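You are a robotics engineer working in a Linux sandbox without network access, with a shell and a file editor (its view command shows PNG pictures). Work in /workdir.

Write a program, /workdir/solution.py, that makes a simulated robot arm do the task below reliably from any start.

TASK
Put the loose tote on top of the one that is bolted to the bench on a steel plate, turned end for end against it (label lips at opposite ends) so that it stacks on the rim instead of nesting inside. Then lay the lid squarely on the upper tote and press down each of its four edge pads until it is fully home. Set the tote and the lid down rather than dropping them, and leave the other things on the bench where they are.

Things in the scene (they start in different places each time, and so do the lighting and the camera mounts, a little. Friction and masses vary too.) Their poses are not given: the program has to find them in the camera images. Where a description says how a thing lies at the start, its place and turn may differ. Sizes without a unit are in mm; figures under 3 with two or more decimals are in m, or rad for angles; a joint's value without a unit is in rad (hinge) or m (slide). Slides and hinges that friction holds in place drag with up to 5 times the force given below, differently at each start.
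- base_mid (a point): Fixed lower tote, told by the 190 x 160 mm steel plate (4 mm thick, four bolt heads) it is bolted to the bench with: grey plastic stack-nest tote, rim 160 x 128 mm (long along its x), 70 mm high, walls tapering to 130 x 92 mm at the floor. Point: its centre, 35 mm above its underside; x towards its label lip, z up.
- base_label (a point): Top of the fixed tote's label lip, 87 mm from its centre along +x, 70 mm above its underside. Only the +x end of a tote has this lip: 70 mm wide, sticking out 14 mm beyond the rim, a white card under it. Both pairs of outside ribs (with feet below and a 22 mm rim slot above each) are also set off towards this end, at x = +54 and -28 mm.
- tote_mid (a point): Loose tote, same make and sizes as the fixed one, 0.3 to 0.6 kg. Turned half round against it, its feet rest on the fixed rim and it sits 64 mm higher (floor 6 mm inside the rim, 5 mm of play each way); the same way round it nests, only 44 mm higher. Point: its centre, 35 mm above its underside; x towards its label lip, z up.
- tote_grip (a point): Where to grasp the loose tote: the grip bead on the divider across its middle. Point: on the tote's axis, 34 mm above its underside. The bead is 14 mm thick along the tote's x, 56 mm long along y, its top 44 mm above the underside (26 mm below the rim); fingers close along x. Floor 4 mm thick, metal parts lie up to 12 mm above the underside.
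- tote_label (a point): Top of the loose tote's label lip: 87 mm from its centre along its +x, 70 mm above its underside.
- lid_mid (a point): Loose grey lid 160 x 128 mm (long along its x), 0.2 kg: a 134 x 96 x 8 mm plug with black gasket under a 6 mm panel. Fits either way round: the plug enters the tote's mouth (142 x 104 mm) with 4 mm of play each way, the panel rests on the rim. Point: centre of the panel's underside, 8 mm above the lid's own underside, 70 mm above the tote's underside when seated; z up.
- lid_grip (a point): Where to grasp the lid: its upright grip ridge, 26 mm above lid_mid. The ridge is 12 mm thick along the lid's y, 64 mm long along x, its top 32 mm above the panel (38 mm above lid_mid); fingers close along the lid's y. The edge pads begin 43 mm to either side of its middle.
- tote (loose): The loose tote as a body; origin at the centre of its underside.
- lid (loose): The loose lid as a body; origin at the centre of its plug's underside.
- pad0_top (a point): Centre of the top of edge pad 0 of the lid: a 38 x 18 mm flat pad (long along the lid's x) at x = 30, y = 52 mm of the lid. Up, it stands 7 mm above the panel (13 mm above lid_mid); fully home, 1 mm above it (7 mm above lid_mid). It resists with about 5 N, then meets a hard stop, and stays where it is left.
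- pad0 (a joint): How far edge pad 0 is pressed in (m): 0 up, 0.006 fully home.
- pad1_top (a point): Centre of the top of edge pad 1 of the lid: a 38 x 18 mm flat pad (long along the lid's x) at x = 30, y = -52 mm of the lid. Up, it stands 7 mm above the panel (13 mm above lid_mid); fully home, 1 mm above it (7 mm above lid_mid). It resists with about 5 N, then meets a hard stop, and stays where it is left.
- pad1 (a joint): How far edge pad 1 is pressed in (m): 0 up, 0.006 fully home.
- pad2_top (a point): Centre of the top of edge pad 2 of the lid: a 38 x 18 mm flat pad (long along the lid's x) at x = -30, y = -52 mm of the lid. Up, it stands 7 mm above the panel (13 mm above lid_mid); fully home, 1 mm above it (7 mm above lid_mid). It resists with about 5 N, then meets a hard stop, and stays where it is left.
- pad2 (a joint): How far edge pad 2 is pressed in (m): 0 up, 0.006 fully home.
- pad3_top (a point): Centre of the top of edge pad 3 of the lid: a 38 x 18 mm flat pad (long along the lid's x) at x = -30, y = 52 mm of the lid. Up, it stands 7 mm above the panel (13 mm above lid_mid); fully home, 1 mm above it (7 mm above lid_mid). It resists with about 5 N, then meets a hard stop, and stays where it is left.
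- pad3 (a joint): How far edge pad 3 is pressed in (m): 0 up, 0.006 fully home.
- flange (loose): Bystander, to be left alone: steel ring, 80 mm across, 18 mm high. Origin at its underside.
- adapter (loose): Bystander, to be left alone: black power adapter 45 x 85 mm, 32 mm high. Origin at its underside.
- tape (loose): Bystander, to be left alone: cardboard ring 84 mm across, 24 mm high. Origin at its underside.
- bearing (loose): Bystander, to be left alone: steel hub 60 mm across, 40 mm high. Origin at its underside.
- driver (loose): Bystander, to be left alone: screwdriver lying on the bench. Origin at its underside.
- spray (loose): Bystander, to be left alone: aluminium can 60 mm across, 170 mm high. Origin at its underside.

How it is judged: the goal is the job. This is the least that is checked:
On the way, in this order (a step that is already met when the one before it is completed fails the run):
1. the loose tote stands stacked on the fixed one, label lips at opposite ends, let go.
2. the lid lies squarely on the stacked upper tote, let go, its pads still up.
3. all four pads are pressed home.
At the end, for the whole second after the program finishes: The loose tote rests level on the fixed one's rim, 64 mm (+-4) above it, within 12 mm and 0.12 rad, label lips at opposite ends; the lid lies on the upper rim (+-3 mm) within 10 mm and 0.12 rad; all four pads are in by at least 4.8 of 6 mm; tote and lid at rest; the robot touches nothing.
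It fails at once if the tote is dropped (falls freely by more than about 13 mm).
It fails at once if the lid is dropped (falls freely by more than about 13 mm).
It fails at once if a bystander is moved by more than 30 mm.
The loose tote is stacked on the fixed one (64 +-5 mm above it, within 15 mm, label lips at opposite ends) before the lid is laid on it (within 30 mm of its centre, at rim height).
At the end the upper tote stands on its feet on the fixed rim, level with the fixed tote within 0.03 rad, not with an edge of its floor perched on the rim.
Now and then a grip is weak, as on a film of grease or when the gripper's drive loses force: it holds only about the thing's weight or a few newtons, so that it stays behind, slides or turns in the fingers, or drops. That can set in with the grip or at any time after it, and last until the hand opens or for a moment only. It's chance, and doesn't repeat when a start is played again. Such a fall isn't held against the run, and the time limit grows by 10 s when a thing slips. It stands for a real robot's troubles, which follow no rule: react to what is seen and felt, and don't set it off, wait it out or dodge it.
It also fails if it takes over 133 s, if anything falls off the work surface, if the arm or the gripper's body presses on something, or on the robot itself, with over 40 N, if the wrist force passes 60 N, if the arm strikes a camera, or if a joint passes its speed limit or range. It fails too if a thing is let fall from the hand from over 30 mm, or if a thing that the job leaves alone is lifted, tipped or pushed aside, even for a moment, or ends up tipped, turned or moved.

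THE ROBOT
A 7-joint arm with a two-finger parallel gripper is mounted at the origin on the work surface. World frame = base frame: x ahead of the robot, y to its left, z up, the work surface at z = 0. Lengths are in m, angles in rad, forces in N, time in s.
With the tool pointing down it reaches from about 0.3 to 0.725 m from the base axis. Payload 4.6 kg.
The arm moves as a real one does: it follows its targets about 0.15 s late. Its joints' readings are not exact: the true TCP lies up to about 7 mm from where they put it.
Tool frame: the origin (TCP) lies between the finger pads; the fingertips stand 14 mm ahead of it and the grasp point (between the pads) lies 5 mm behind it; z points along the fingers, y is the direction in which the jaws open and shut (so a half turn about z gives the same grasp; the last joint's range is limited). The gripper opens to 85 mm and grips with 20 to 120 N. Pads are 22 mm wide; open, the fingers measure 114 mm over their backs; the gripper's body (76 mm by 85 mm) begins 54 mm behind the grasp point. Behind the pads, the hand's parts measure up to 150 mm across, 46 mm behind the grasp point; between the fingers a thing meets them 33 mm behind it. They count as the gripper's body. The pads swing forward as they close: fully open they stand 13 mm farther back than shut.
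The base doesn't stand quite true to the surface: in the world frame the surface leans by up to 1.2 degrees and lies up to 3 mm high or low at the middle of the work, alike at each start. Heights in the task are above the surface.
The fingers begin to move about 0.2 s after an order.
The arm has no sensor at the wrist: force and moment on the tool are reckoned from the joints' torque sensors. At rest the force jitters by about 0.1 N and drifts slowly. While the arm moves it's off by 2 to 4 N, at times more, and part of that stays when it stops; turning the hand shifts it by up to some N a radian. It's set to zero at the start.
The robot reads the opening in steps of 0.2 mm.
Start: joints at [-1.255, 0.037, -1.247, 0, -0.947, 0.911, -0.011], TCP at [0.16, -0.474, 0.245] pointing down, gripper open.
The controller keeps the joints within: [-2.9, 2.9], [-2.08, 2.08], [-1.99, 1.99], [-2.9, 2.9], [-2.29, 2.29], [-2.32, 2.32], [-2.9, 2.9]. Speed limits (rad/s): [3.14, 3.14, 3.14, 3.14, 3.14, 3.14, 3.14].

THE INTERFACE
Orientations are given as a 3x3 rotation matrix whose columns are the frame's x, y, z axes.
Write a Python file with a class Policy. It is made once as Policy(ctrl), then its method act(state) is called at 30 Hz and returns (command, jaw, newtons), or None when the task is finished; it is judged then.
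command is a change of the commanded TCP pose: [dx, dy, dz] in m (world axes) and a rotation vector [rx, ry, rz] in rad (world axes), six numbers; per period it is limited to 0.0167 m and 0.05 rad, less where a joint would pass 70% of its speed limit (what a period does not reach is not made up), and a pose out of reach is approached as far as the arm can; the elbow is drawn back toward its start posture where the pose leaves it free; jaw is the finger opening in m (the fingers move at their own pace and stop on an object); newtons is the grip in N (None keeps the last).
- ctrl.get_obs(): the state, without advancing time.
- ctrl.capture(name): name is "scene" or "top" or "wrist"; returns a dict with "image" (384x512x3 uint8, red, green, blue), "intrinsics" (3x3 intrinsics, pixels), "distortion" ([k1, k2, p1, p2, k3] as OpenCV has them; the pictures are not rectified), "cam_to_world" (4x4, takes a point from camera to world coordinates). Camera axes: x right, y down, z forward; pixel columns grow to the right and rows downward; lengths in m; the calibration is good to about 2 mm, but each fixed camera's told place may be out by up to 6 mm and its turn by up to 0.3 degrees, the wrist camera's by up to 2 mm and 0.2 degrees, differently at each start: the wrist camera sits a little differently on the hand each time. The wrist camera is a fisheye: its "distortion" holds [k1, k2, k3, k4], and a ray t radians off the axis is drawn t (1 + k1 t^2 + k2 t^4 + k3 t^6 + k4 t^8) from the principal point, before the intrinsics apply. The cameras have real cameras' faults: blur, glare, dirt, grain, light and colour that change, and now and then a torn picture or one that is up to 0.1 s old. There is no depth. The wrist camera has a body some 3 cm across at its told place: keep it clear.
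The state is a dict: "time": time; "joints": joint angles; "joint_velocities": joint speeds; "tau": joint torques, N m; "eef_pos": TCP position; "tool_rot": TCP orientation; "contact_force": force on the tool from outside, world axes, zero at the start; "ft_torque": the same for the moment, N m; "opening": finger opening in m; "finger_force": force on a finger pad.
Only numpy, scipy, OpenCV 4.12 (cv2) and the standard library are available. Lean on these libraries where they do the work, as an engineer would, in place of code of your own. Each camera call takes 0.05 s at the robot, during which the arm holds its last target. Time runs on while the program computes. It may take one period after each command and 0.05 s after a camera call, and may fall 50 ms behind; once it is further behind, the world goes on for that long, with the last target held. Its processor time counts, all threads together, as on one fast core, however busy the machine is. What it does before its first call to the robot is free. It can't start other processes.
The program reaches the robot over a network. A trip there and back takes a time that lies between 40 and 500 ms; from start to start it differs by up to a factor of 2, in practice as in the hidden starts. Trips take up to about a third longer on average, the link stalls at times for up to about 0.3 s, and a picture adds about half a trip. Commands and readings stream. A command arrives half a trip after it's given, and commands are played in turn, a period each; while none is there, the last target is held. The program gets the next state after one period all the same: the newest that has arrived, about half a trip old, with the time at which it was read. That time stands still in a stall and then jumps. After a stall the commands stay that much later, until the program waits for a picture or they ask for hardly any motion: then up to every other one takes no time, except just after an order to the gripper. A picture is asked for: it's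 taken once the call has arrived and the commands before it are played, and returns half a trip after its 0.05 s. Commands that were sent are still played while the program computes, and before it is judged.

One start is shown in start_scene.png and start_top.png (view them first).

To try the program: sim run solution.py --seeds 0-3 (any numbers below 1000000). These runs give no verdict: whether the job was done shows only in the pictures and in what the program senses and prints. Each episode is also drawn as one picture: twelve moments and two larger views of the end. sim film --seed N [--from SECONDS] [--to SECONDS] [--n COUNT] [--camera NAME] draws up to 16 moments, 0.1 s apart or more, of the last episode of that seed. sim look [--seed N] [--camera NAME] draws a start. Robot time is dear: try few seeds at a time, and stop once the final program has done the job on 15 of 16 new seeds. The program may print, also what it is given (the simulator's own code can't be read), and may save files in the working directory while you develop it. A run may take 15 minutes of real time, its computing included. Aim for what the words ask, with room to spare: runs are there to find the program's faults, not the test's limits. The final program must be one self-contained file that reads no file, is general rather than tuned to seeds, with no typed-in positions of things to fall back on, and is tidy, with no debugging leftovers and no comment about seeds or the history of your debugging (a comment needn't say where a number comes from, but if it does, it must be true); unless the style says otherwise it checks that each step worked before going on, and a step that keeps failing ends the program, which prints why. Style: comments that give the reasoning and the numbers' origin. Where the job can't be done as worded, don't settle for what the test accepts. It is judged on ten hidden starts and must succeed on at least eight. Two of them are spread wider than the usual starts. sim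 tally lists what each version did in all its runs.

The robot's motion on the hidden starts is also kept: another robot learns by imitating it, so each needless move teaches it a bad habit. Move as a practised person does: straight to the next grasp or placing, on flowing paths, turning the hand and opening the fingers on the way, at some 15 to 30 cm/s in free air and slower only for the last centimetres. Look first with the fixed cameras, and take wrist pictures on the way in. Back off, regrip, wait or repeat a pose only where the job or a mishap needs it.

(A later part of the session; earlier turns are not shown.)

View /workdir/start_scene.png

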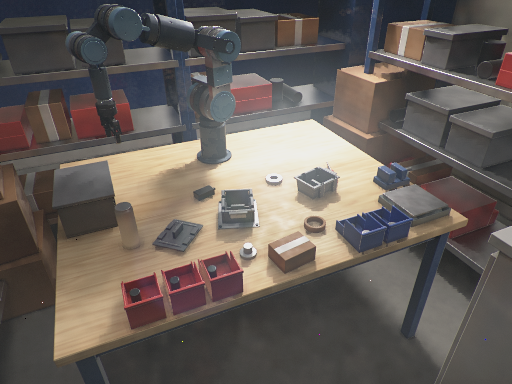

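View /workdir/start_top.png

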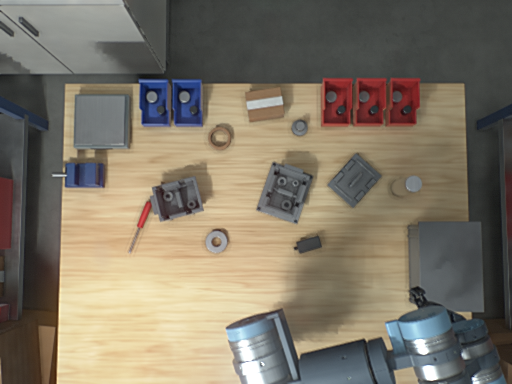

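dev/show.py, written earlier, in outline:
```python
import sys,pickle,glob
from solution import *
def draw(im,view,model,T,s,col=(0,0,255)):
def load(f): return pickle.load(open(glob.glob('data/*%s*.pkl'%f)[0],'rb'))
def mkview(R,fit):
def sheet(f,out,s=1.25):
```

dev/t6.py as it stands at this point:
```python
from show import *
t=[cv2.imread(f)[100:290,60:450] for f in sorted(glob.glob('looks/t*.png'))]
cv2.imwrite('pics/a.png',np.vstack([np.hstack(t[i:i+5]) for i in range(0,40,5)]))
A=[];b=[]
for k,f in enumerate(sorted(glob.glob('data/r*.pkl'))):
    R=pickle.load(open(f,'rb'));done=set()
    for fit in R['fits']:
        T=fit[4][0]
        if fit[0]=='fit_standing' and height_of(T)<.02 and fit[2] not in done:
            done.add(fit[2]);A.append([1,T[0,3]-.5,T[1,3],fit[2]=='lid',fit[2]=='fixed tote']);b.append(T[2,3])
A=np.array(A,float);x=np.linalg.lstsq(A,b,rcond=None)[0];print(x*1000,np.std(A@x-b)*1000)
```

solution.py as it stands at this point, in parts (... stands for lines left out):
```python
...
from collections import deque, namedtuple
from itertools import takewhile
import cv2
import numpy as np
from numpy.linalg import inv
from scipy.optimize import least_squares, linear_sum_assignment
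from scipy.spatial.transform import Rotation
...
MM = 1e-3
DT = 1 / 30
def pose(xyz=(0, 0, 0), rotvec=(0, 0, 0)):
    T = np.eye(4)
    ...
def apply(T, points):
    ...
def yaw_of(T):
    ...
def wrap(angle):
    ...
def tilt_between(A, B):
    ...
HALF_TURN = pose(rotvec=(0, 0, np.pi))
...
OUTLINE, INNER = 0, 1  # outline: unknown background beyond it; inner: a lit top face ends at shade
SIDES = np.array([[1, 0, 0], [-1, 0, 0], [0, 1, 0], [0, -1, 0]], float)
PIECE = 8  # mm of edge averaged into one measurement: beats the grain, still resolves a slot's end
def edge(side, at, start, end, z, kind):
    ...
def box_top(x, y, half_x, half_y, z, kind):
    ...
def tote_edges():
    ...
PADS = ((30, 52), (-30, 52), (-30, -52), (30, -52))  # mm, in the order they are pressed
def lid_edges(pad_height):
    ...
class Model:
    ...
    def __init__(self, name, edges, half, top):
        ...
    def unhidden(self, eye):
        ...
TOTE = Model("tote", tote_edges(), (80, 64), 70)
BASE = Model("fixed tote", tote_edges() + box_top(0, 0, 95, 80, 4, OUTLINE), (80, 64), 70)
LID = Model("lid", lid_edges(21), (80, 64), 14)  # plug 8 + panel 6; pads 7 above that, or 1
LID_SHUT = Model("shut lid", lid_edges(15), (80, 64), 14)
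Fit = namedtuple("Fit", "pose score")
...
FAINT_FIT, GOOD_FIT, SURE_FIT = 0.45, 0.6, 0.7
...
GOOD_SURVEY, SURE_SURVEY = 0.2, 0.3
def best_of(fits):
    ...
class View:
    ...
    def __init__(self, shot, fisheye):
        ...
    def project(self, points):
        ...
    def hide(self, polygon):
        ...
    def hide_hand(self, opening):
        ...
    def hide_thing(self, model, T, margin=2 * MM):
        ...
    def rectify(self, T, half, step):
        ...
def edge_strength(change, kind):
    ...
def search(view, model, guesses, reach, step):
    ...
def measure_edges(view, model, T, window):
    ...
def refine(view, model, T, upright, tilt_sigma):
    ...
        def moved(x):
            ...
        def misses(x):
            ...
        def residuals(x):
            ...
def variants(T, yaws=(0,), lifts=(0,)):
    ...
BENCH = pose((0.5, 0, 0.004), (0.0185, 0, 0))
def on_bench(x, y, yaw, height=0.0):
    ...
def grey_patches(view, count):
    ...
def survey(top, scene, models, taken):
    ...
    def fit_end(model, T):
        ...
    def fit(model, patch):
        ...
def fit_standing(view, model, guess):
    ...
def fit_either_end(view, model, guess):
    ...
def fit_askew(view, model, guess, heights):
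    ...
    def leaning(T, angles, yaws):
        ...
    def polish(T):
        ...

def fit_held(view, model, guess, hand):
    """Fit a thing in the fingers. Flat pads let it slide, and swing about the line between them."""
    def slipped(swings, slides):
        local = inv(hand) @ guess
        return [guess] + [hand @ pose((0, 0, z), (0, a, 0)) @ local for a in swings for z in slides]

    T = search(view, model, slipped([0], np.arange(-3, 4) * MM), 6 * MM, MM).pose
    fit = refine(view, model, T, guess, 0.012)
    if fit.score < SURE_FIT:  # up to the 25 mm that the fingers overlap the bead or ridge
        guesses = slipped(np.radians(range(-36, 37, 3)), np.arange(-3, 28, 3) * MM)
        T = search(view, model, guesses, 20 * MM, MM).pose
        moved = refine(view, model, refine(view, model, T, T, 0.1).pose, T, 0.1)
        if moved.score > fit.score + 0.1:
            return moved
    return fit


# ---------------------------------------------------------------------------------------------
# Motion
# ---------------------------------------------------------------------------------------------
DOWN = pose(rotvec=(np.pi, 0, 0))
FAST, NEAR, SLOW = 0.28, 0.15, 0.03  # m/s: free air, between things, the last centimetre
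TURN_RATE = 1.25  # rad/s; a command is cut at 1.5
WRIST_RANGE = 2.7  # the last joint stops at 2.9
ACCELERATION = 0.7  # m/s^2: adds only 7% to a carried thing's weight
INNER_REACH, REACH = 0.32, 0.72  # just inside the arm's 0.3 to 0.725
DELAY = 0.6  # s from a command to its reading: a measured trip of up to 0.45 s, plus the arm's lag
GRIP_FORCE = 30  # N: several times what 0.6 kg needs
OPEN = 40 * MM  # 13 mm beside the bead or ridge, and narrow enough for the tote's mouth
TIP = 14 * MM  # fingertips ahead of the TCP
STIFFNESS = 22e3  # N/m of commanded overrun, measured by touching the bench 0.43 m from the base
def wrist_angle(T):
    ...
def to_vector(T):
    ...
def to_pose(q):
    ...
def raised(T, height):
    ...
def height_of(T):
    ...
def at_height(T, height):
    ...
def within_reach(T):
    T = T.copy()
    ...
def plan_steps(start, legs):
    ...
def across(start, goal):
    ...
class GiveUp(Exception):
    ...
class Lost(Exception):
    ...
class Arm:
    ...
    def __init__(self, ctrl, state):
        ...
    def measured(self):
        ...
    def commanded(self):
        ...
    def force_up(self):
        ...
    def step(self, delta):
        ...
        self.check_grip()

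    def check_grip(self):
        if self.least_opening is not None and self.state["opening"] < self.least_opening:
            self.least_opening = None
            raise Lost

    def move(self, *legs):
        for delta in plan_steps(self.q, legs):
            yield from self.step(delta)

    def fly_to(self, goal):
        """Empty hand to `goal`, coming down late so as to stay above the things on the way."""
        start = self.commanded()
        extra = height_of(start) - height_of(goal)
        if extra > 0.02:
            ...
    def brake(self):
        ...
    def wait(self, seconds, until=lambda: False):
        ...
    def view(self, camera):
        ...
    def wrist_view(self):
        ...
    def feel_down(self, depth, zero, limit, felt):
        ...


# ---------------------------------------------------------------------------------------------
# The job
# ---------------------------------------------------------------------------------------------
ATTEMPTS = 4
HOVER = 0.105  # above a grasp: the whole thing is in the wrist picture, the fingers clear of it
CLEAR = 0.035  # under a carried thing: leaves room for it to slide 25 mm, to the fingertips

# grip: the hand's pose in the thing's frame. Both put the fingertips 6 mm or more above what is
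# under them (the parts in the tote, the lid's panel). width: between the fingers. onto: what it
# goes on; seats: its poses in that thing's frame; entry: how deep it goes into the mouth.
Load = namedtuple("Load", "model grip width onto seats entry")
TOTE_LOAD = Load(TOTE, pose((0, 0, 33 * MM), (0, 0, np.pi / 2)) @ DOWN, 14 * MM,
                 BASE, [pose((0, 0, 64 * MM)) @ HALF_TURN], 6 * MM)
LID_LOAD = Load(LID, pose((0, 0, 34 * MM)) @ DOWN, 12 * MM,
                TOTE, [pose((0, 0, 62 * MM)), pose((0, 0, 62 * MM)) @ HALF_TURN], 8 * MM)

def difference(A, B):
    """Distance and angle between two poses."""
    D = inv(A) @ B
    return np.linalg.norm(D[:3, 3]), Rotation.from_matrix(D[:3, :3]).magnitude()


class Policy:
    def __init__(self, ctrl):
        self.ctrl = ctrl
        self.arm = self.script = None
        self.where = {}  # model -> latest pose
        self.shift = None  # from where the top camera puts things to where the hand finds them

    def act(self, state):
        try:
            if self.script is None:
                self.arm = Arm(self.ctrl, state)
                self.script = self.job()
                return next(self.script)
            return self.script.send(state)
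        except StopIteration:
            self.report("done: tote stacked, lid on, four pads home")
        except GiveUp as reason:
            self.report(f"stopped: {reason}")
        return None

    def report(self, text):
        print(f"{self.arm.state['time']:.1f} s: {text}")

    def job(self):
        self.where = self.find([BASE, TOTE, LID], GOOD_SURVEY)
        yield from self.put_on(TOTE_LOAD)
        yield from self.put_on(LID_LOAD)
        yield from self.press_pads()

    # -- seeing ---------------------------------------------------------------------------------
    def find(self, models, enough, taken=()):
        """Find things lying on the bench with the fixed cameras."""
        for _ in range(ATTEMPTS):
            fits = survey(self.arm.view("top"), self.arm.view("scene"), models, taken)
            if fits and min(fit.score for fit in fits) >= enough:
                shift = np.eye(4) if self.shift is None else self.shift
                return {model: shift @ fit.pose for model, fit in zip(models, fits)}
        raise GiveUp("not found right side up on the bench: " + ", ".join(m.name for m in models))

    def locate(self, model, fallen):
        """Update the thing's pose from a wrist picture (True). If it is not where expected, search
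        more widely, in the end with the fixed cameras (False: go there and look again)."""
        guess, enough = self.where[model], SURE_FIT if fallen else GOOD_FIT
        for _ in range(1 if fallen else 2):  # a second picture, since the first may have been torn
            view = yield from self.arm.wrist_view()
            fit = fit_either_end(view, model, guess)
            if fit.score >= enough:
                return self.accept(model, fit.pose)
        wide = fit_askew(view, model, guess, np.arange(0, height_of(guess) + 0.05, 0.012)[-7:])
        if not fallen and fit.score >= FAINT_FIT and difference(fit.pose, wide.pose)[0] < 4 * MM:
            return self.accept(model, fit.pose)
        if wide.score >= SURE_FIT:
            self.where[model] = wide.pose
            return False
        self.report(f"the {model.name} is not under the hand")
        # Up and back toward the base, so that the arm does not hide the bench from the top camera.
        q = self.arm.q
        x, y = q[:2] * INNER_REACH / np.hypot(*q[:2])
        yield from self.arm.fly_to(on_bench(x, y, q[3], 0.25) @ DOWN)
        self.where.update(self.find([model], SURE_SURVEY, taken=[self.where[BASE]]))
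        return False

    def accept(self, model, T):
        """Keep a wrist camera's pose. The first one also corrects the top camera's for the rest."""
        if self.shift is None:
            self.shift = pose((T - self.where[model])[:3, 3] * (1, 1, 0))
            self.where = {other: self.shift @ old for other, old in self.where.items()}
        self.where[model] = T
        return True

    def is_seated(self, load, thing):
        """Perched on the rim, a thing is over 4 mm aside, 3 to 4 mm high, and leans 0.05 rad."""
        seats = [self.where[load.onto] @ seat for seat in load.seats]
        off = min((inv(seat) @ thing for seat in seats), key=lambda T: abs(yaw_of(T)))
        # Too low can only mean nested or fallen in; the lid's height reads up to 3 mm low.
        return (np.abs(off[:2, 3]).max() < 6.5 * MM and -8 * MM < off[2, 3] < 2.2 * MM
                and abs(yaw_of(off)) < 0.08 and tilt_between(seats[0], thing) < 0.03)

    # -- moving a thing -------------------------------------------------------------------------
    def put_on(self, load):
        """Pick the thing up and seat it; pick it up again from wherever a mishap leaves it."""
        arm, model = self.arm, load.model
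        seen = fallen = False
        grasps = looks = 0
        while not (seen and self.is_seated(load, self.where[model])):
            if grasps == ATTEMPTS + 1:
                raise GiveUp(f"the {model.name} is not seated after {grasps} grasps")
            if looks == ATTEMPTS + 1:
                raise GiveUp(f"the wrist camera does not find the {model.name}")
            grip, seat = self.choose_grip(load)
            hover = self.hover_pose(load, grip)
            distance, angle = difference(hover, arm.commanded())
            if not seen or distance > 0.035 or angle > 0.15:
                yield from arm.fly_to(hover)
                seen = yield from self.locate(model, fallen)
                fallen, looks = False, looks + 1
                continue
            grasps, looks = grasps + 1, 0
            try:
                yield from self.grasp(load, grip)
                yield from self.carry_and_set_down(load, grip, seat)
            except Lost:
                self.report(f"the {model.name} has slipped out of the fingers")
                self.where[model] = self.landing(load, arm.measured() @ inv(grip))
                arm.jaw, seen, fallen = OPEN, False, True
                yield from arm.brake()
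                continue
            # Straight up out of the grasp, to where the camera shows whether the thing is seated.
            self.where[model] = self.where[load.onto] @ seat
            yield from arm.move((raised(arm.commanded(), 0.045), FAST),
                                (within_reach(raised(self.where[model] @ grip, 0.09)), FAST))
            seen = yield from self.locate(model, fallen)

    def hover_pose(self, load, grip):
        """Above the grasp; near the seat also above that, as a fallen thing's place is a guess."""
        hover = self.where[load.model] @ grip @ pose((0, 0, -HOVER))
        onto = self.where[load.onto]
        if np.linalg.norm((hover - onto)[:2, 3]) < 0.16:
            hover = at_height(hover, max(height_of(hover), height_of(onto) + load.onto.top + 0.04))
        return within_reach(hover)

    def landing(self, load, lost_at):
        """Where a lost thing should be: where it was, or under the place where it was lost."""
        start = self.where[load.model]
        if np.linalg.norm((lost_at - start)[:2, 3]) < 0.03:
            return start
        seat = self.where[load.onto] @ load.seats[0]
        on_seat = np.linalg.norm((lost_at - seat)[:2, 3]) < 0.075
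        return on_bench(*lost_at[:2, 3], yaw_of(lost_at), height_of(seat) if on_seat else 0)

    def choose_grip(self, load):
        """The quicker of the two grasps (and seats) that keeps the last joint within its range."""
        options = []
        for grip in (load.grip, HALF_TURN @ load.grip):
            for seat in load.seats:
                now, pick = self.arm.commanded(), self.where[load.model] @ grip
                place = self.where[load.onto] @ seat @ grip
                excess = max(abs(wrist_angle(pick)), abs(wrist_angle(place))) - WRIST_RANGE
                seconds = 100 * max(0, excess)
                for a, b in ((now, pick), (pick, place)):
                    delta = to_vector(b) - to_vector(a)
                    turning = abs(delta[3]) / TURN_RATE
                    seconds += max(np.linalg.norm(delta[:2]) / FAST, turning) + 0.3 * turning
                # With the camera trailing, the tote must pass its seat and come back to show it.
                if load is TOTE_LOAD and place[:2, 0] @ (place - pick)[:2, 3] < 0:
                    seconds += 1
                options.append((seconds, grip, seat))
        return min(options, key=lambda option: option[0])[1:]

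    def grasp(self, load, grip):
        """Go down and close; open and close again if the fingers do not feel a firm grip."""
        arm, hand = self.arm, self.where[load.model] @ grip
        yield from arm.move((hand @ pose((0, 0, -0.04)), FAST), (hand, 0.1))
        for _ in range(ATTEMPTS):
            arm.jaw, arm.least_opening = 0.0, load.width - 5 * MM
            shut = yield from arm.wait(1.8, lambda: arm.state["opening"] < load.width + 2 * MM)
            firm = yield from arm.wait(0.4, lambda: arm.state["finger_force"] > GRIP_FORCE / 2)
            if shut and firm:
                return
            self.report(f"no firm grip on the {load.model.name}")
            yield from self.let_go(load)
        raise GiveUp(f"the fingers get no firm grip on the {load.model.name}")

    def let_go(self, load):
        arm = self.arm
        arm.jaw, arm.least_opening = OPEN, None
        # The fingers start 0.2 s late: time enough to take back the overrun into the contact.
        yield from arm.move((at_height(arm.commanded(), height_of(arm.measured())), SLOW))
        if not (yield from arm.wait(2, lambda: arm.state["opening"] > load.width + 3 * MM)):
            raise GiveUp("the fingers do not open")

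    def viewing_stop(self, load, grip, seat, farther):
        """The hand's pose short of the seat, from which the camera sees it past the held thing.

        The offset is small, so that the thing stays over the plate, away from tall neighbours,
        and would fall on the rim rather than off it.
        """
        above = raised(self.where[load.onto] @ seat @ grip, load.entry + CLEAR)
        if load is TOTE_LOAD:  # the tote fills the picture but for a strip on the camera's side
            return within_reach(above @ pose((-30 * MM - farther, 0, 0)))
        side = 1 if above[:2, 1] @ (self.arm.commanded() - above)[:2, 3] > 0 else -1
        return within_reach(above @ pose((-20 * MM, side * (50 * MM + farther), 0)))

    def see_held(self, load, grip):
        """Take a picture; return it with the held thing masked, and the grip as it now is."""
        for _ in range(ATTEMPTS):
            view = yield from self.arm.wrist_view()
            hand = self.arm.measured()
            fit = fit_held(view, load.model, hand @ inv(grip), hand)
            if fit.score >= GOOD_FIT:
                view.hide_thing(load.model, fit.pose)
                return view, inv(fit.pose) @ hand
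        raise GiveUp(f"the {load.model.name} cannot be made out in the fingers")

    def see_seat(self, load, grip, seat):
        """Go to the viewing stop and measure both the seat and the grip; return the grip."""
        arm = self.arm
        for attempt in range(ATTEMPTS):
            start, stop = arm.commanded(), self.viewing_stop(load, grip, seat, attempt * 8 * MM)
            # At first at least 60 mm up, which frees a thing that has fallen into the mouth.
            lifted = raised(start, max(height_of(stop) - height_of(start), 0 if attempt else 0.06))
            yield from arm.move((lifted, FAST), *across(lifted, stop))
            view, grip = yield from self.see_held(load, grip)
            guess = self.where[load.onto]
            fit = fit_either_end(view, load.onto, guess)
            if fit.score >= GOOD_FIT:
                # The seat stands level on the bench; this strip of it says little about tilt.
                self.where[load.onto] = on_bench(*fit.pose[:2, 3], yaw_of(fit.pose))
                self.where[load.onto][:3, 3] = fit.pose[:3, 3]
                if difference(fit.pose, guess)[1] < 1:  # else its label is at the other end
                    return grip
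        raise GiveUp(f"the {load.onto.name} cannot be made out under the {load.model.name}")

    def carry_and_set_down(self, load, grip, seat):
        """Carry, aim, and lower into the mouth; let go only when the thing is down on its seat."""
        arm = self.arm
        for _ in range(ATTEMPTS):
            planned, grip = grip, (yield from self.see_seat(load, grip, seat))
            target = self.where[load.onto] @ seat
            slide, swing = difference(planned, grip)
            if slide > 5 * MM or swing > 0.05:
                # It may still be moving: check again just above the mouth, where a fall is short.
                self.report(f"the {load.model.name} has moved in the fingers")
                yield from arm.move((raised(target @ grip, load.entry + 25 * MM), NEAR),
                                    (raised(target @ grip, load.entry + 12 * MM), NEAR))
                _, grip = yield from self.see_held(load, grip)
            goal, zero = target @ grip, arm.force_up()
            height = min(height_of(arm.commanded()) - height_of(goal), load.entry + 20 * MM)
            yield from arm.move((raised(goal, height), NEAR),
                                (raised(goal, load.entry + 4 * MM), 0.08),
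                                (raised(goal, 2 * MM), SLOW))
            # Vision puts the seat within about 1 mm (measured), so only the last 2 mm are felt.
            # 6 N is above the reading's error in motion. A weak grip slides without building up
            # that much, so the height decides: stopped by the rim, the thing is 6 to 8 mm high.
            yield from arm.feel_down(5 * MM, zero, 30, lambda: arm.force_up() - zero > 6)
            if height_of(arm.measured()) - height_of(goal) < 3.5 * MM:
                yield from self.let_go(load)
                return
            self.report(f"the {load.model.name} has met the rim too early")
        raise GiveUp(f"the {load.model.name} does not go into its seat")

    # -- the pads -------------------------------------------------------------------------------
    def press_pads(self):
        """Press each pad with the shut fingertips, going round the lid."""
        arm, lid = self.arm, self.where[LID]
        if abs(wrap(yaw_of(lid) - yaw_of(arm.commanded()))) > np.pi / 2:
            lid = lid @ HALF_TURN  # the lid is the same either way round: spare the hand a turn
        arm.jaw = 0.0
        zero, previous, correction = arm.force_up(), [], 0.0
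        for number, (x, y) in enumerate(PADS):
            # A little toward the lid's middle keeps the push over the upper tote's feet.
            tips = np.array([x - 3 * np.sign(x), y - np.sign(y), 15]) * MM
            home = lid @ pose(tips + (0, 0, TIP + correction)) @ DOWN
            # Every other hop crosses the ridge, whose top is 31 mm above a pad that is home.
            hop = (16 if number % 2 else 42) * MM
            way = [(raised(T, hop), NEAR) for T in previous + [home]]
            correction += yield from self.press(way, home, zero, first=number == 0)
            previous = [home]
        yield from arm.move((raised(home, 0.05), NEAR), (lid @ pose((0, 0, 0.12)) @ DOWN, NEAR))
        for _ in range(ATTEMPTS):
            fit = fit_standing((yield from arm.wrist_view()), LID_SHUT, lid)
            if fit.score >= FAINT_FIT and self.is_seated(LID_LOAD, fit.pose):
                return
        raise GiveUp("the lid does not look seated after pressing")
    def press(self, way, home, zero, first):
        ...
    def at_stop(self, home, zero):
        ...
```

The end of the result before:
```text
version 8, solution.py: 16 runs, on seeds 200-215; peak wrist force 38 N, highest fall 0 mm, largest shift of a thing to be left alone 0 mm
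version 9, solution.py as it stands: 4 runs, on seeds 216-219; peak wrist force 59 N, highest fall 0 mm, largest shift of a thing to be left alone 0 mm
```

```bash
cd /workdir; sim film --seed 219 --from 18.8 --to 24.8 --n 16 --camera wrist
```

```text
picture: /workdir/pics/part_2_219.png
```

View /workdir/pics/part_2_219.png

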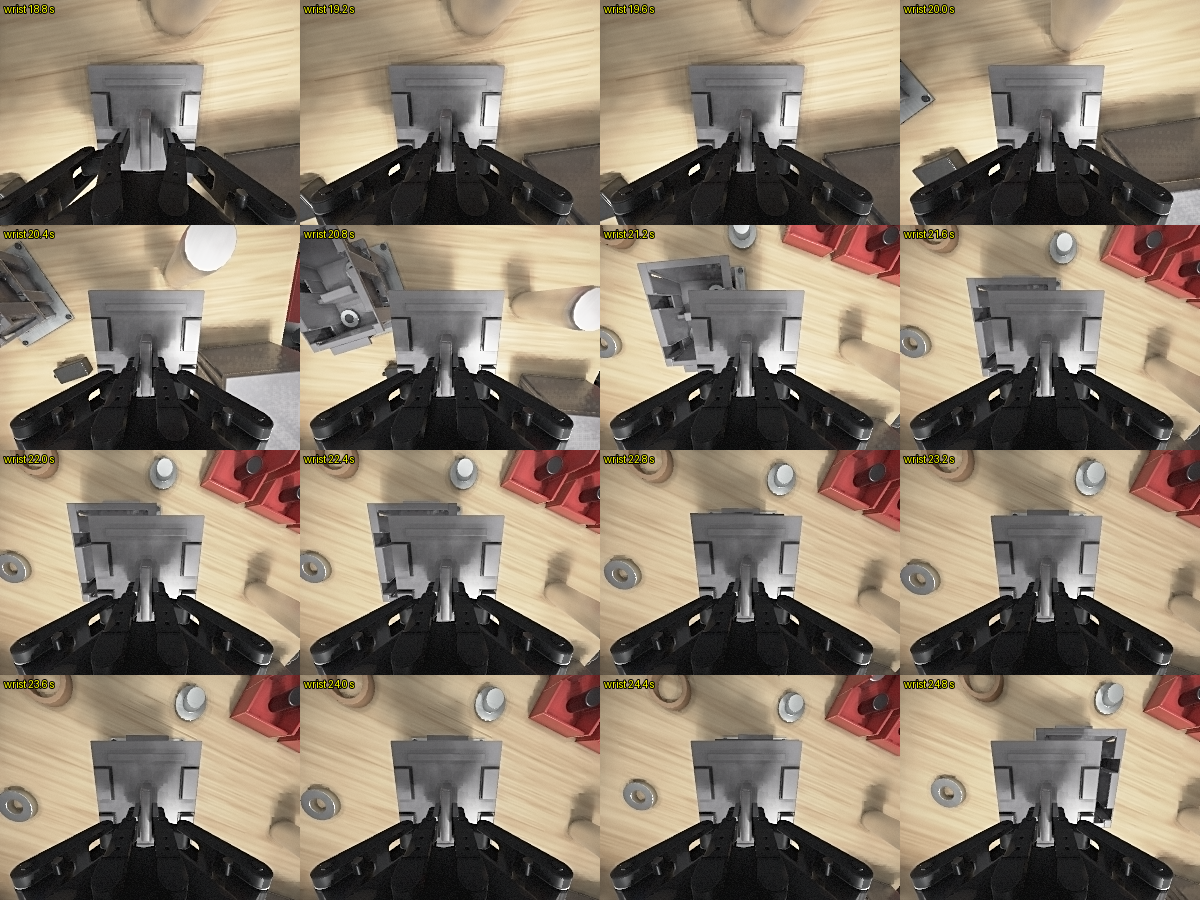

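```bash
cd /workdir; mkdir -p data; sed 's/^GRIP_FORCE = 30 .*/GRIP_FORCE = 20/; s/goal, zero = target @ grip, arm.force_up()/goal, zero = raised(target @ grip, -7 * MM), arm.force_up()/; s/^        yield from self.press_pads()$/        pass/' solution.py | cat - dev/devtail.py > slide.py; sim run slide.py --seeds 219-221; cp dev/show.py .; python3 - <<'E'
from show import *
for f in sorted(glob.glob('data/r*.pkl')):
    L=pickle.load(open(f,'rb'))['log'];F=np.array([l[0]['contact_force'][2] for l in L]);ff=np.array([l[0]['finger_force'] for l in L])
    e=np.flatnonzero(np.diff((ff>.5).astype(int)))
    for a,b in zip(e[::2],e[1::2]):print(f,'ff %.1f'%np.median(ff[a:b]),F[b-36:b:3].round(0))
E
```

```text
seed 219: stopped at 11.80 s: the force at the wrist passed 60 N (11.8 s, 0.21 s of it while the program computed)
  peaks (forces smoothed over 0.04 s; joint_speed as a share of its limit): {'wrist_N': 60.4, 'joint_speed': 0.37}
  printed:
    file r19620_15404
    11.5 s: the tote has met the rim too early
seed 220: stopped at 16.49 s: the force at the wrist passed 60 N (16.49 s, 0.56 s of it while the program computed)
  peaks (forces smoothed over 0.04 s; joint_speed as a share of its limit): {'wrist_N': 61.24, 'joint_speed': 0.32}
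  printed:
    file r19621_15405
    8.0 s: the tote has slipped out of the fingers
seed 221: stopped at 11.62 s: the force at the wrist passed 60 N (11.62 s, 0.38 s of it while the program computed)
  peaks (forces smoothed over 0.04 s; joint_speed as a share of its limit): {'wrist_N': 60.47, 'joint_speed': 0.27}
  printed:
    file r19621_15406
    11.5 s: the tote has met the rim too early
seed 219 drawn, picture: /workdir/pics/film_46_219.png
seed 220 drawn, picture: /workdir/pics/film_46_220.png
seed 221 drawn, picture: /workdir/pics/film_46_221.png
3 run
data/r19621_15405.pkl ff 11.3 [ 2.  2.  2.  2.  2. 13.  4.  2.  1. -0. -2. -2.]
data/r19621_15405.pkl ff 0.0 [ 2.  3.  3.  3. -0.  2.  1.  2.  0.  1.  1.  1.]
```

```bash
cd /workdir; rm -f slide.py; rm -rf data; ln -s dev/data data; python3 - <<'E'
from show import *
for f in sorted(glob.glob('data/r*.pkl')):
    L=pickle.load(open(f,'rb'))['log'];F=np.array([l[0]['contact_force'][2] for l in L]);ff=np.array([l[0]['finger_force'] for l in L]);op=np.array([l[0]['opening'] for l in L]);t=np.array([l[0]['time'] for l in L])
    z=np.array([l[0]['eef_pos'][2] for l in L])*1e3;c=np.array([l[1][2] for l in L])*1e3
    e=np.flatnonzero(np.diff(((op>.009)&(op<.0145)&(ff>.5)).astype(int)))
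    for a,b in zip(e[::2],e[1::2]):
        if b-a<70:continue
        s=ff[a+22:b-2];j=np.abs(np.diff(s));i=j.argmax();p=b-30+F[b-30:b].argmax()
        k=(F[p]-F[b-45])/max(z[p]-c[b-40:b].min(),.1)
        print(f[-9:-4],'ff %.1f..%.1f step %.1f'%(s.min(),s.max(),j.max()),s[i-2:i+5].round(0) if j.max()>1.5 else '','peak %.0f k~%.0f'%(F[p]-F[b-45],k))
E
```

```text
_5226 ff 29.2..31.6 step 0.3  peak 16 k~16
_5226 ff 31.0..32.2 step 0.4  peak 9 k~13
_5227 ff 29.3..31.6 step 0.2  peak 20 k~17
_5227 ff 29.7..32.6 step 0.4  peak 20 k~16
_7383 ff 29.2..31.6 step 0.2  peak 18 k~17
_7383 ff 30.3..32.2 step 0.4  peak 11 k~14
_7382 ff 29.3..32.0 step 0.3  peak 16 k~16
_7382 ff 30.7..32.5 step 0.2  peak 11 k~14
_7384 ff 29.2..31.3 step 0.3  peak 13 k~12
_7384 ff 17.6..38.8 step 18.6 [30. 20. 18. 36. 36. 36. 36.] peak 18 k~16
_7385 ff 29.2..32.1 step 0.4  peak 17 k~13
_7385 ff 30.2..33.7 step 0.3  peak 14 k~15
_8837 ff 29.2..31.7 step 0.7  peak 17 k~13
_8837 ff 30.8..33.3 step 0.2  peak 18 k~15
_8850 ff 29.2..31.9 step 0.3  peak 18 k~12
_8850 ff 17.2..39.1 step 19.3 [31. 31. 17. 36. 36. 36. 36.] peak 17 k~15
16681 ff 29.2..29.3 step 0.0  peak 1 k~0
16681 ff 30.7..30.8 step 0.0  peak 1 k~0
16681 ff 32.3..35.6 step 0.3  peak 16 k~15
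18081 ff 29.2..31.5 step 0.2  peak 15 k~14
18081 ff 30.3..30.3 step 0.0  peak 1 k~0
20633 ff 29.3..31.6 step 0.2  peak 17 k~14
20633 ff 30.5..32.4 step 0.3  peak 13 k~15
20637 ff 29.7..31.1 step 0.1  peak 11 k~18
20637 ff 30.1..32.7 step 0.3  peak 17 k~16
20640 ff 29.3..31.5 step 0.2  peak 14 k~13
20640 ff 30.5..32.8 step 0.2  peak 15 k~16
```

```bash
cd /workdir; python3 - <<'E'
def rep(s,a,b):
    assert s.count(a)==1,(a,s.count(a)); return s.replace(a,b)
s=open('solution.py').read()
s=rep(s,'''    def move(self, *legs):
        for delta in plan_steps(self.q, legs):
            yield from self.step(delta)
''','''    def move(self, *legs, unless=lambda: False):
        """Go through the legs; False if that was broken off because `unless` came to hold."""
        for delta in plan_steps(self.q, legs):
            if unless():
                return False
            yield from self.step(delta)
        return True
''')
s=rep(s,'''TURN_RATE = 1.25''','''CREEP = 0.0055  # m/s: 0.45 s of trip into a seat (15 N/mm, measured) then adds under 40 N
TURN_RATE = 1.25''')
a=s.index("    def carry_and_set_down");b=s.index("    # -- the pads")
s=s[:a]+'''    def carry_and_set_down(self, load, grip, seat):
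        """Carry, aim, and lower into the mouth; let go only when the thing is down on its seat."""
        arm, name = self.arm, load.model.name
        planned, grip = grip, (yield from self.see_seat(load, grip, seat))
        if has_slipped(planned, grip):
            # It may still be moving: check again just above the mouth, where a fall is short.
            self.report(f"the {name} has moved in the fingers")
            goal = self.where[load.onto] @ seat @ grip
            yield from arm.move((raised(goal, load.entry + 25 * MM), NEAR),
                                (raised(goal, load.entry + 12 * MM), NEAR))
            _, grip = yield from self.see_held(load, grip)
        for _ in range(ATTEMPTS):
            zero = arm.force_up()
            if (yield from self.lower(load, self.where[load.onto] @ seat @ grip, zero)):
                yield from self.let_go(load)
                return
            blocked = arm.force_up() - zero > TOUCH
            self.report(f"the {name} has touched too early" if blocked else "the grip has changed")
            yield from arm.move((raised(arm.commanded(), 15 * MM), NEAR))
            planned, (_, grip) = grip, (yield from self.see_held(load, grip))
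            if blocked and not has_slipped(planned, grip):  # then the aim was off
                grip = yield from self.see_seat(load, grip, seat)
        raise GiveUp(f"the {name} does not go into its seat")

    def lower(self, load, goal, zero):
        """Take the hand down to `goal`; False if the grip changes or the thing touches early.

        The arm is stiff and the fingers do not give, so a thing that slid down after the picture,
        or that misses the mouth (6 or 8 mm deep), has to be met at a creep.
        """
        arm = self.arm
        squeeze = arm.state["finger_force"]

        def trouble():
            # Measured: a sound grip holds its force to 3 N, a slip changes it by 5 N or more.
            return abs(arm.state["finger_force"] - squeeze) > 4 or arm.force_up() - zero > TOUCH

        height = min(height_of(arm.commanded()) - height_of(goal), load.entry + 20 * MM)
        if (yield from arm.move((raised(goal, height), NEAR), (raised(goal, 8.5 * MM), 0.07),
                                (raised(goal, 2 * MM), CREEP), unless=trouble)):
            # Vision puts the seat within about 1 mm (measured). A weak grip slides without
            # building up force, so it is the height that decides, not whether a touch was felt.
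            yield from arm.feel_down(5 * MM, zero, 30, lambda: arm.force_up() - zero > TOUCH)
        return height_of(arm.measured()) - height_of(goal) < 3.5 * MM

'''+s[b:]
s=rep(s,'''class Policy:
''','''def has_slipped(grip, now):
    """Beyond the 2 mm and 1 degree by which pictures of a sound grip were measured to differ."""
    slide, swing = difference(grip, now)
    return slide > 4 * MM or swing > 0.05


class Policy:
''')
s=rep(s,'''to the fingertips

''','''to the fingertips
TOUCH = 6  # N: above the force reading's error of 2 to 4 N in motion

''')
open('solution.py','w').write(s)
E
awk 'length>100' solution.py
python3 - <<'E'
from show import *
# largest force rise in free descent, and in-hand differences, in the logged runs
o=[];d=[]
for f in sorted(glob.glob('data/r*.pkl')):
    R=pickle.load(open(f,'rb'));L=R['log'];F=np.array([l[0]['contact_force'][2] for l in L])
    for fit in R['fits']:
        if fit[0]=='fit_held':
            c=R['caps'][fit[1]];i=c[3];o.append(F[i:i+38].max()-c[2]['contact_force'][2])
            x=difference(inv(fit[3][0])@fit[3][1],inv(fit[4][0])@fit[3][1]);d.append((x[0]*1e3,np.degrees(x[1])))
print(np.sort(o).round(1));print(np.sort(np.array(d),axis=0)[-8:].round(1).T)
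E
python3 - <<'E'
s=open('/workdir/solution.py').read()
s=s.replace("        for _ in range(ATTEMPTS):\n            zero = arm.force_up()","        grip = pose((0, 0, -7 * MM)) @ grip\n        for _ in range(ATTEMPTS):\n            zero = arm.force_up()").replace("        yield from self.press_pads()\n","")
open('/workdir/slide.py','w').write(s)
E
sim run slide.py --seeds 220-221
```

```text
[0.5 0.8 0.9 0.9 1.  1.2 1.4 1.4 1.5 1.7 1.8 1.9 2.  2.  2.1 2.1 2.1 2.1 2.4 2.6 2.7 3.1 3.3 3.8]
[[1.4 1.5 1.7 1.7 1.8 1.9 2.6 4.5]
 [0.8 0.8 0.8 0.8 0.9 0.9 0.9 1. ]]
seed 220: ran (41.06 s, 0.38 s of it while the program computed)
  peaks (forces smoothed over 0.04 s; joint_speed as a share of its limit): {'wrist_N': 42.61, 'joint_speed': 0.47}
  printed:
    12.0 s: the tote has touched too early
    14.3 s: the tote has touched too early
    33.1 s: the lid has touched too early
    39.5 s: done: tote stacked, lid on, four pads home
seed 221: ran (37.77 s, 0.62 s of it while the program computed)
  peaks (forces smoothed over 0.04 s; joint_speed as a share of its limit): {'wrist_N': 32.15, 'joint_speed': 0.47}
  printed:
    11.5 s: the tote has touched too early
    13.7 s: the tote has touched too early
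    29.0 s: the lid has touched too early
    30.6 s: the grip has changed
    36.3 s: done: tote stacked, lid on, four pads home
seed 220 drawn, picture: /workdir/pics/film_48_220.png
seed 221 drawn, picture: /workdir/pics/film_48_221.png
2 run
```

```bash
cd /workdir; cat > dev/th.py <<'E'
import sys;sys.path.insert(0,'/workdir')
from show import *
import time
E={};tt=[]
for f in sorted(glob.glob('data/r*.pkl')):
    R=pickle.load(open(f,'rb'))
    for fit in R['fits']:
        if fit[0]!='fit_held':continue
        v=mkview(R,fit);m=M[fit[2]];G,hand=fit[3];t0=time.process_time();T=fit_held(v,m,G,hand).pose;tt.append(time.process_time()-t0)
        E.setdefault((m.name,'old'),[]).append(np.array(difference(T,fit[4][0]))*(1e3,57.3))
        for sw,sl in ((0,3),(0,5),(0,7),(0,10),(0,16),(4,4),(-6,7),(10,2),(-20,12)):
            G2=hand@inv(pose((0,0,sl*MM),(0,np.radians(sw),0)))@inv(hand)@T
            r=fit_held(v,m,G2,hand);E.setdefault((m.name,sw,sl),[]).append(np.array(difference(r.pose,T))*(1e3,57.3))
for k,e in E.items():print(k,'max mm,deg',np.max(e,axis=0).round(1),'median',np.median(e,axis=0).round(1))
print(np.median(tt),max(tt))
E
python3 dev/th.py
python3 - <<'E'
def rep(s,a,b):
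    assert s.count(a)==1,(a,s.count(a)); return s.replace(a,b)
s=open('/workdir/solution.py').read()
a=s.index("    T = search(view, model, slipped([0]");b=s.index("# -----",a)
s=s[:a]+'''    slides = np.arange(-3, 28, 1.5) * MM  # the fingers overlap the bead or ridge by 25 mm
    T = search(view, model, slipped([0], slides), 6 * MM, MM).pose
    fit = refine(view, model, T, guess, 0.012)
    if fit.score < SURE_FIT + 0.1:
        guesses = slipped(np.radians(range(-36, 37, 3)), slides[::2])
        T = search(view, model, guesses, 20 * MM, MM).pose
        swung = refine(view, model, refine(view, model, T, T, 0.1).pose, T, 0.1)
        if swung.score > fit.score + 0.05 and tilt_between(swung.pose, guess) > 0.05:
            return swung
    return fit


'''+s[b:]
open('/workdir/solution.py','w').write(s)
E
echo after; python3 dev/th.py
```

```text
('tote', 'old') max mm,deg [0.4 0.4] median [0. 0.]
('tote', 0, 3) max mm,deg [0.3 0.2] median [0.1 0.1]
('tote', 0, 5) max mm,deg [7.7 1.9] median [0.2 0.1]
('tote', 0, 7) max mm,deg [8.1 1.9] median [7.1 1. ]
('tote', 0, 10) max mm,deg [8.  1.9] median [7.1 0.7]
('tote', 0, 16) max mm,deg [11.5  1.1] median [0.2 0.1]
('tote', 4, 4) max mm,deg [3.7 2.4] median [1.8 1.3]
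('tote', -6, 7) max mm,deg [0.4 0.3] median [0.2 0.1]
('tote', 10, 2) max mm,deg [0.4 0.5] median [0.2 0.1]
('tote', -20, 12) max mm,deg [0.4 0.3] median [0.2 0.1]
('lid', 'old') max mm,deg [0.3 0.2] median [0. 0.]
('lid', 0, 3) max mm,deg [0.2 0.4] median [0.  0.2]
('lid', 0, 5) max mm,deg [0.2 0.4] median [0.  0.2]
('lid', 0, 7) max mm,deg [0.2 0.7] median [0.  0.2]
('lid', 0, 10) max mm,deg [0.2 0.7] median [0.  0.2]
('lid', 0, 16) max mm,deg [0.3 0.7] median [0.1 0.2]
('lid', 4, 4) max mm,deg [2.1 2.7] median [1.3 1.7]
('lid', -6, 7) max mm,deg [1.8 3.8] median [0.1 0.3]
('lid', 10, 2) max mm,deg [0.3 0.7] median [0.1 0.2]
('lid', -20, 12) max mm,deg [0.3 0.7] median [0.1 0.2]
0.022923051499999403 0.047941930000000355
after
('tote', 'old') max mm,deg [0.4 0.4] median [0. 0.]
('tote', 0, 3) max mm,deg [0.3 0.2] median [0.1 0.1]
('tote', 0, 5) max mm,deg [0.3 0.2] median [0.1 0.1]
('tote', 0, 7) max mm,deg [0.3 0.2] median [0.1 0.1]
('tote', 0, 10) max mm,deg [0.3 0.2] median [0.1 0.1]
('tote', 0, 16) max mm,deg [0.3 0.2] median [0.1 0.1]
('tote', 4, 4) max mm,deg [3.6 2.5] median [1.6 1.2]
('tote', -6, 7) max mm,deg [0.4 0.3] median [0.2 0.1]
('tote', 10, 2) max mm,deg [0.4 0.5] median [0.2 0.1]
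('tote', -20, 12) max mm,deg [0.4 0.3] median [0.2 0.1]
('lid', 'old') max mm,deg [0.3 0.2] median [0. 0.]
('lid', 0, 3) max mm,deg [0.2 0.4] median [0.  0.2]
('lid', 0, 5) max mm,deg [0.2 0.4] median [0.  0.2]
('lid', 0, 7) max mm,deg [0.2 0.4] median [0.  0.2]
('lid', 0, 10) max mm,deg [0.2 0.4] median [0.  0.2]
('lid', 0, 16) max mm,deg [0.2 0.4] median [0.  0.2]
('lid', 4, 4) max mm,deg [2.1 2.7] median [1.3 1.7]
('lid', -6, 7) max mm,deg [2.7 4.7] median [0.1 0.3]
('lid', 10, 2) max mm,deg [0.3 0.7] median [0.1 0.2]
('lid', -20, 12) max mm,deg [0.3 0.7] median [0.1 0.2]
0.029135611500000547 0.18893989100000042
```

```bash
cd /workdir; python3 - <<'E'
s=open('/workdir/solution.py').read()
a=s.index("    if fit.score < SURE_FIT + 0.1:\n        guesses = slipped");b=s.index("# -----",a)
s=s[:a]+'''    T = fit.pose
    if fit.score < SURE_FIT + 0.1:
        guesses = slipped(np.radians(range(-36, 37, 3)), slides[::2])
        T = search(view, model, guesses, 20 * MM, MM).pose
    # With the tilt left free the fit is noisier, so it is taken only for a swing of 3 degrees.
    swung = refine(view, model, refine(view, model, T, T, 0.1).pose, T, 0.1)
    clear = tilt_between(swung.pose, guess) > 0.05 and swung.score > fit.score - 0.03
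    return swung if clear else fit


'''+s[b:]
open('/workdir/solution.py','w').write(s)
E
python3 dev/th.py; awk 'length>100' solution.py
```

```text
('tote', 'old') max mm,deg [0.4 0.4] median [0. 0.]
('tote', 0, 3) max mm,deg [0.3 0.2] median [0.1 0.1]
('tote', 0, 5) max mm,deg [0.3 0.2] median [0.1 0.1]
('tote', 0, 7) max mm,deg [0.3 0.2] median [0.1 0.1]
('tote', 0, 10) max mm,deg [0.3 0.2] median [0.1 0.1]
('tote', 0, 16) max mm,deg [0.3 0.2] median [0.1 0.1]
('tote', 4, 4) max mm,deg [1.9 1.4] median [0.2 0.1]
('tote', -6, 7) max mm,deg [0.4 0.3] median [0.2 0.1]
('tote', 10, 2) max mm,deg [0.4 0.5] median [0.2 0.1]
('tote', -20, 12) max mm,deg [0.4 0.3] median [0.2 0.1]
('lid', 'old') max mm,deg [0.3 0.2] median [0. 0.]
('lid', 0, 3) max mm,deg [0.2 0.4] median [0.  0.2]
('lid', 0, 5) max mm,deg [0.2 0.4] median [0.  0.2]
('lid', 0, 7) max mm,deg [0.2 0.4] median [0.  0.2]
('lid', 0, 10) max mm,deg [0.2 0.4] median [0.  0.2]
('lid', 0, 16) max mm,deg [0.2 0.4] median [0.  0.2]
('lid', 4, 4) max mm,deg [2.1 2.7] median [0.1 0.5]
('lid', -6, 7) max mm,deg [0.3 0.7] median [0.1 0.2]
('lid', 10, 2) max mm,deg [0.3 0.7] median [0.1 0.2]
('lid', -20, 12) max mm,deg [0.3 0.7] median [0.1 0.2]
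0.049916189999999694 0.19187733599999923
```

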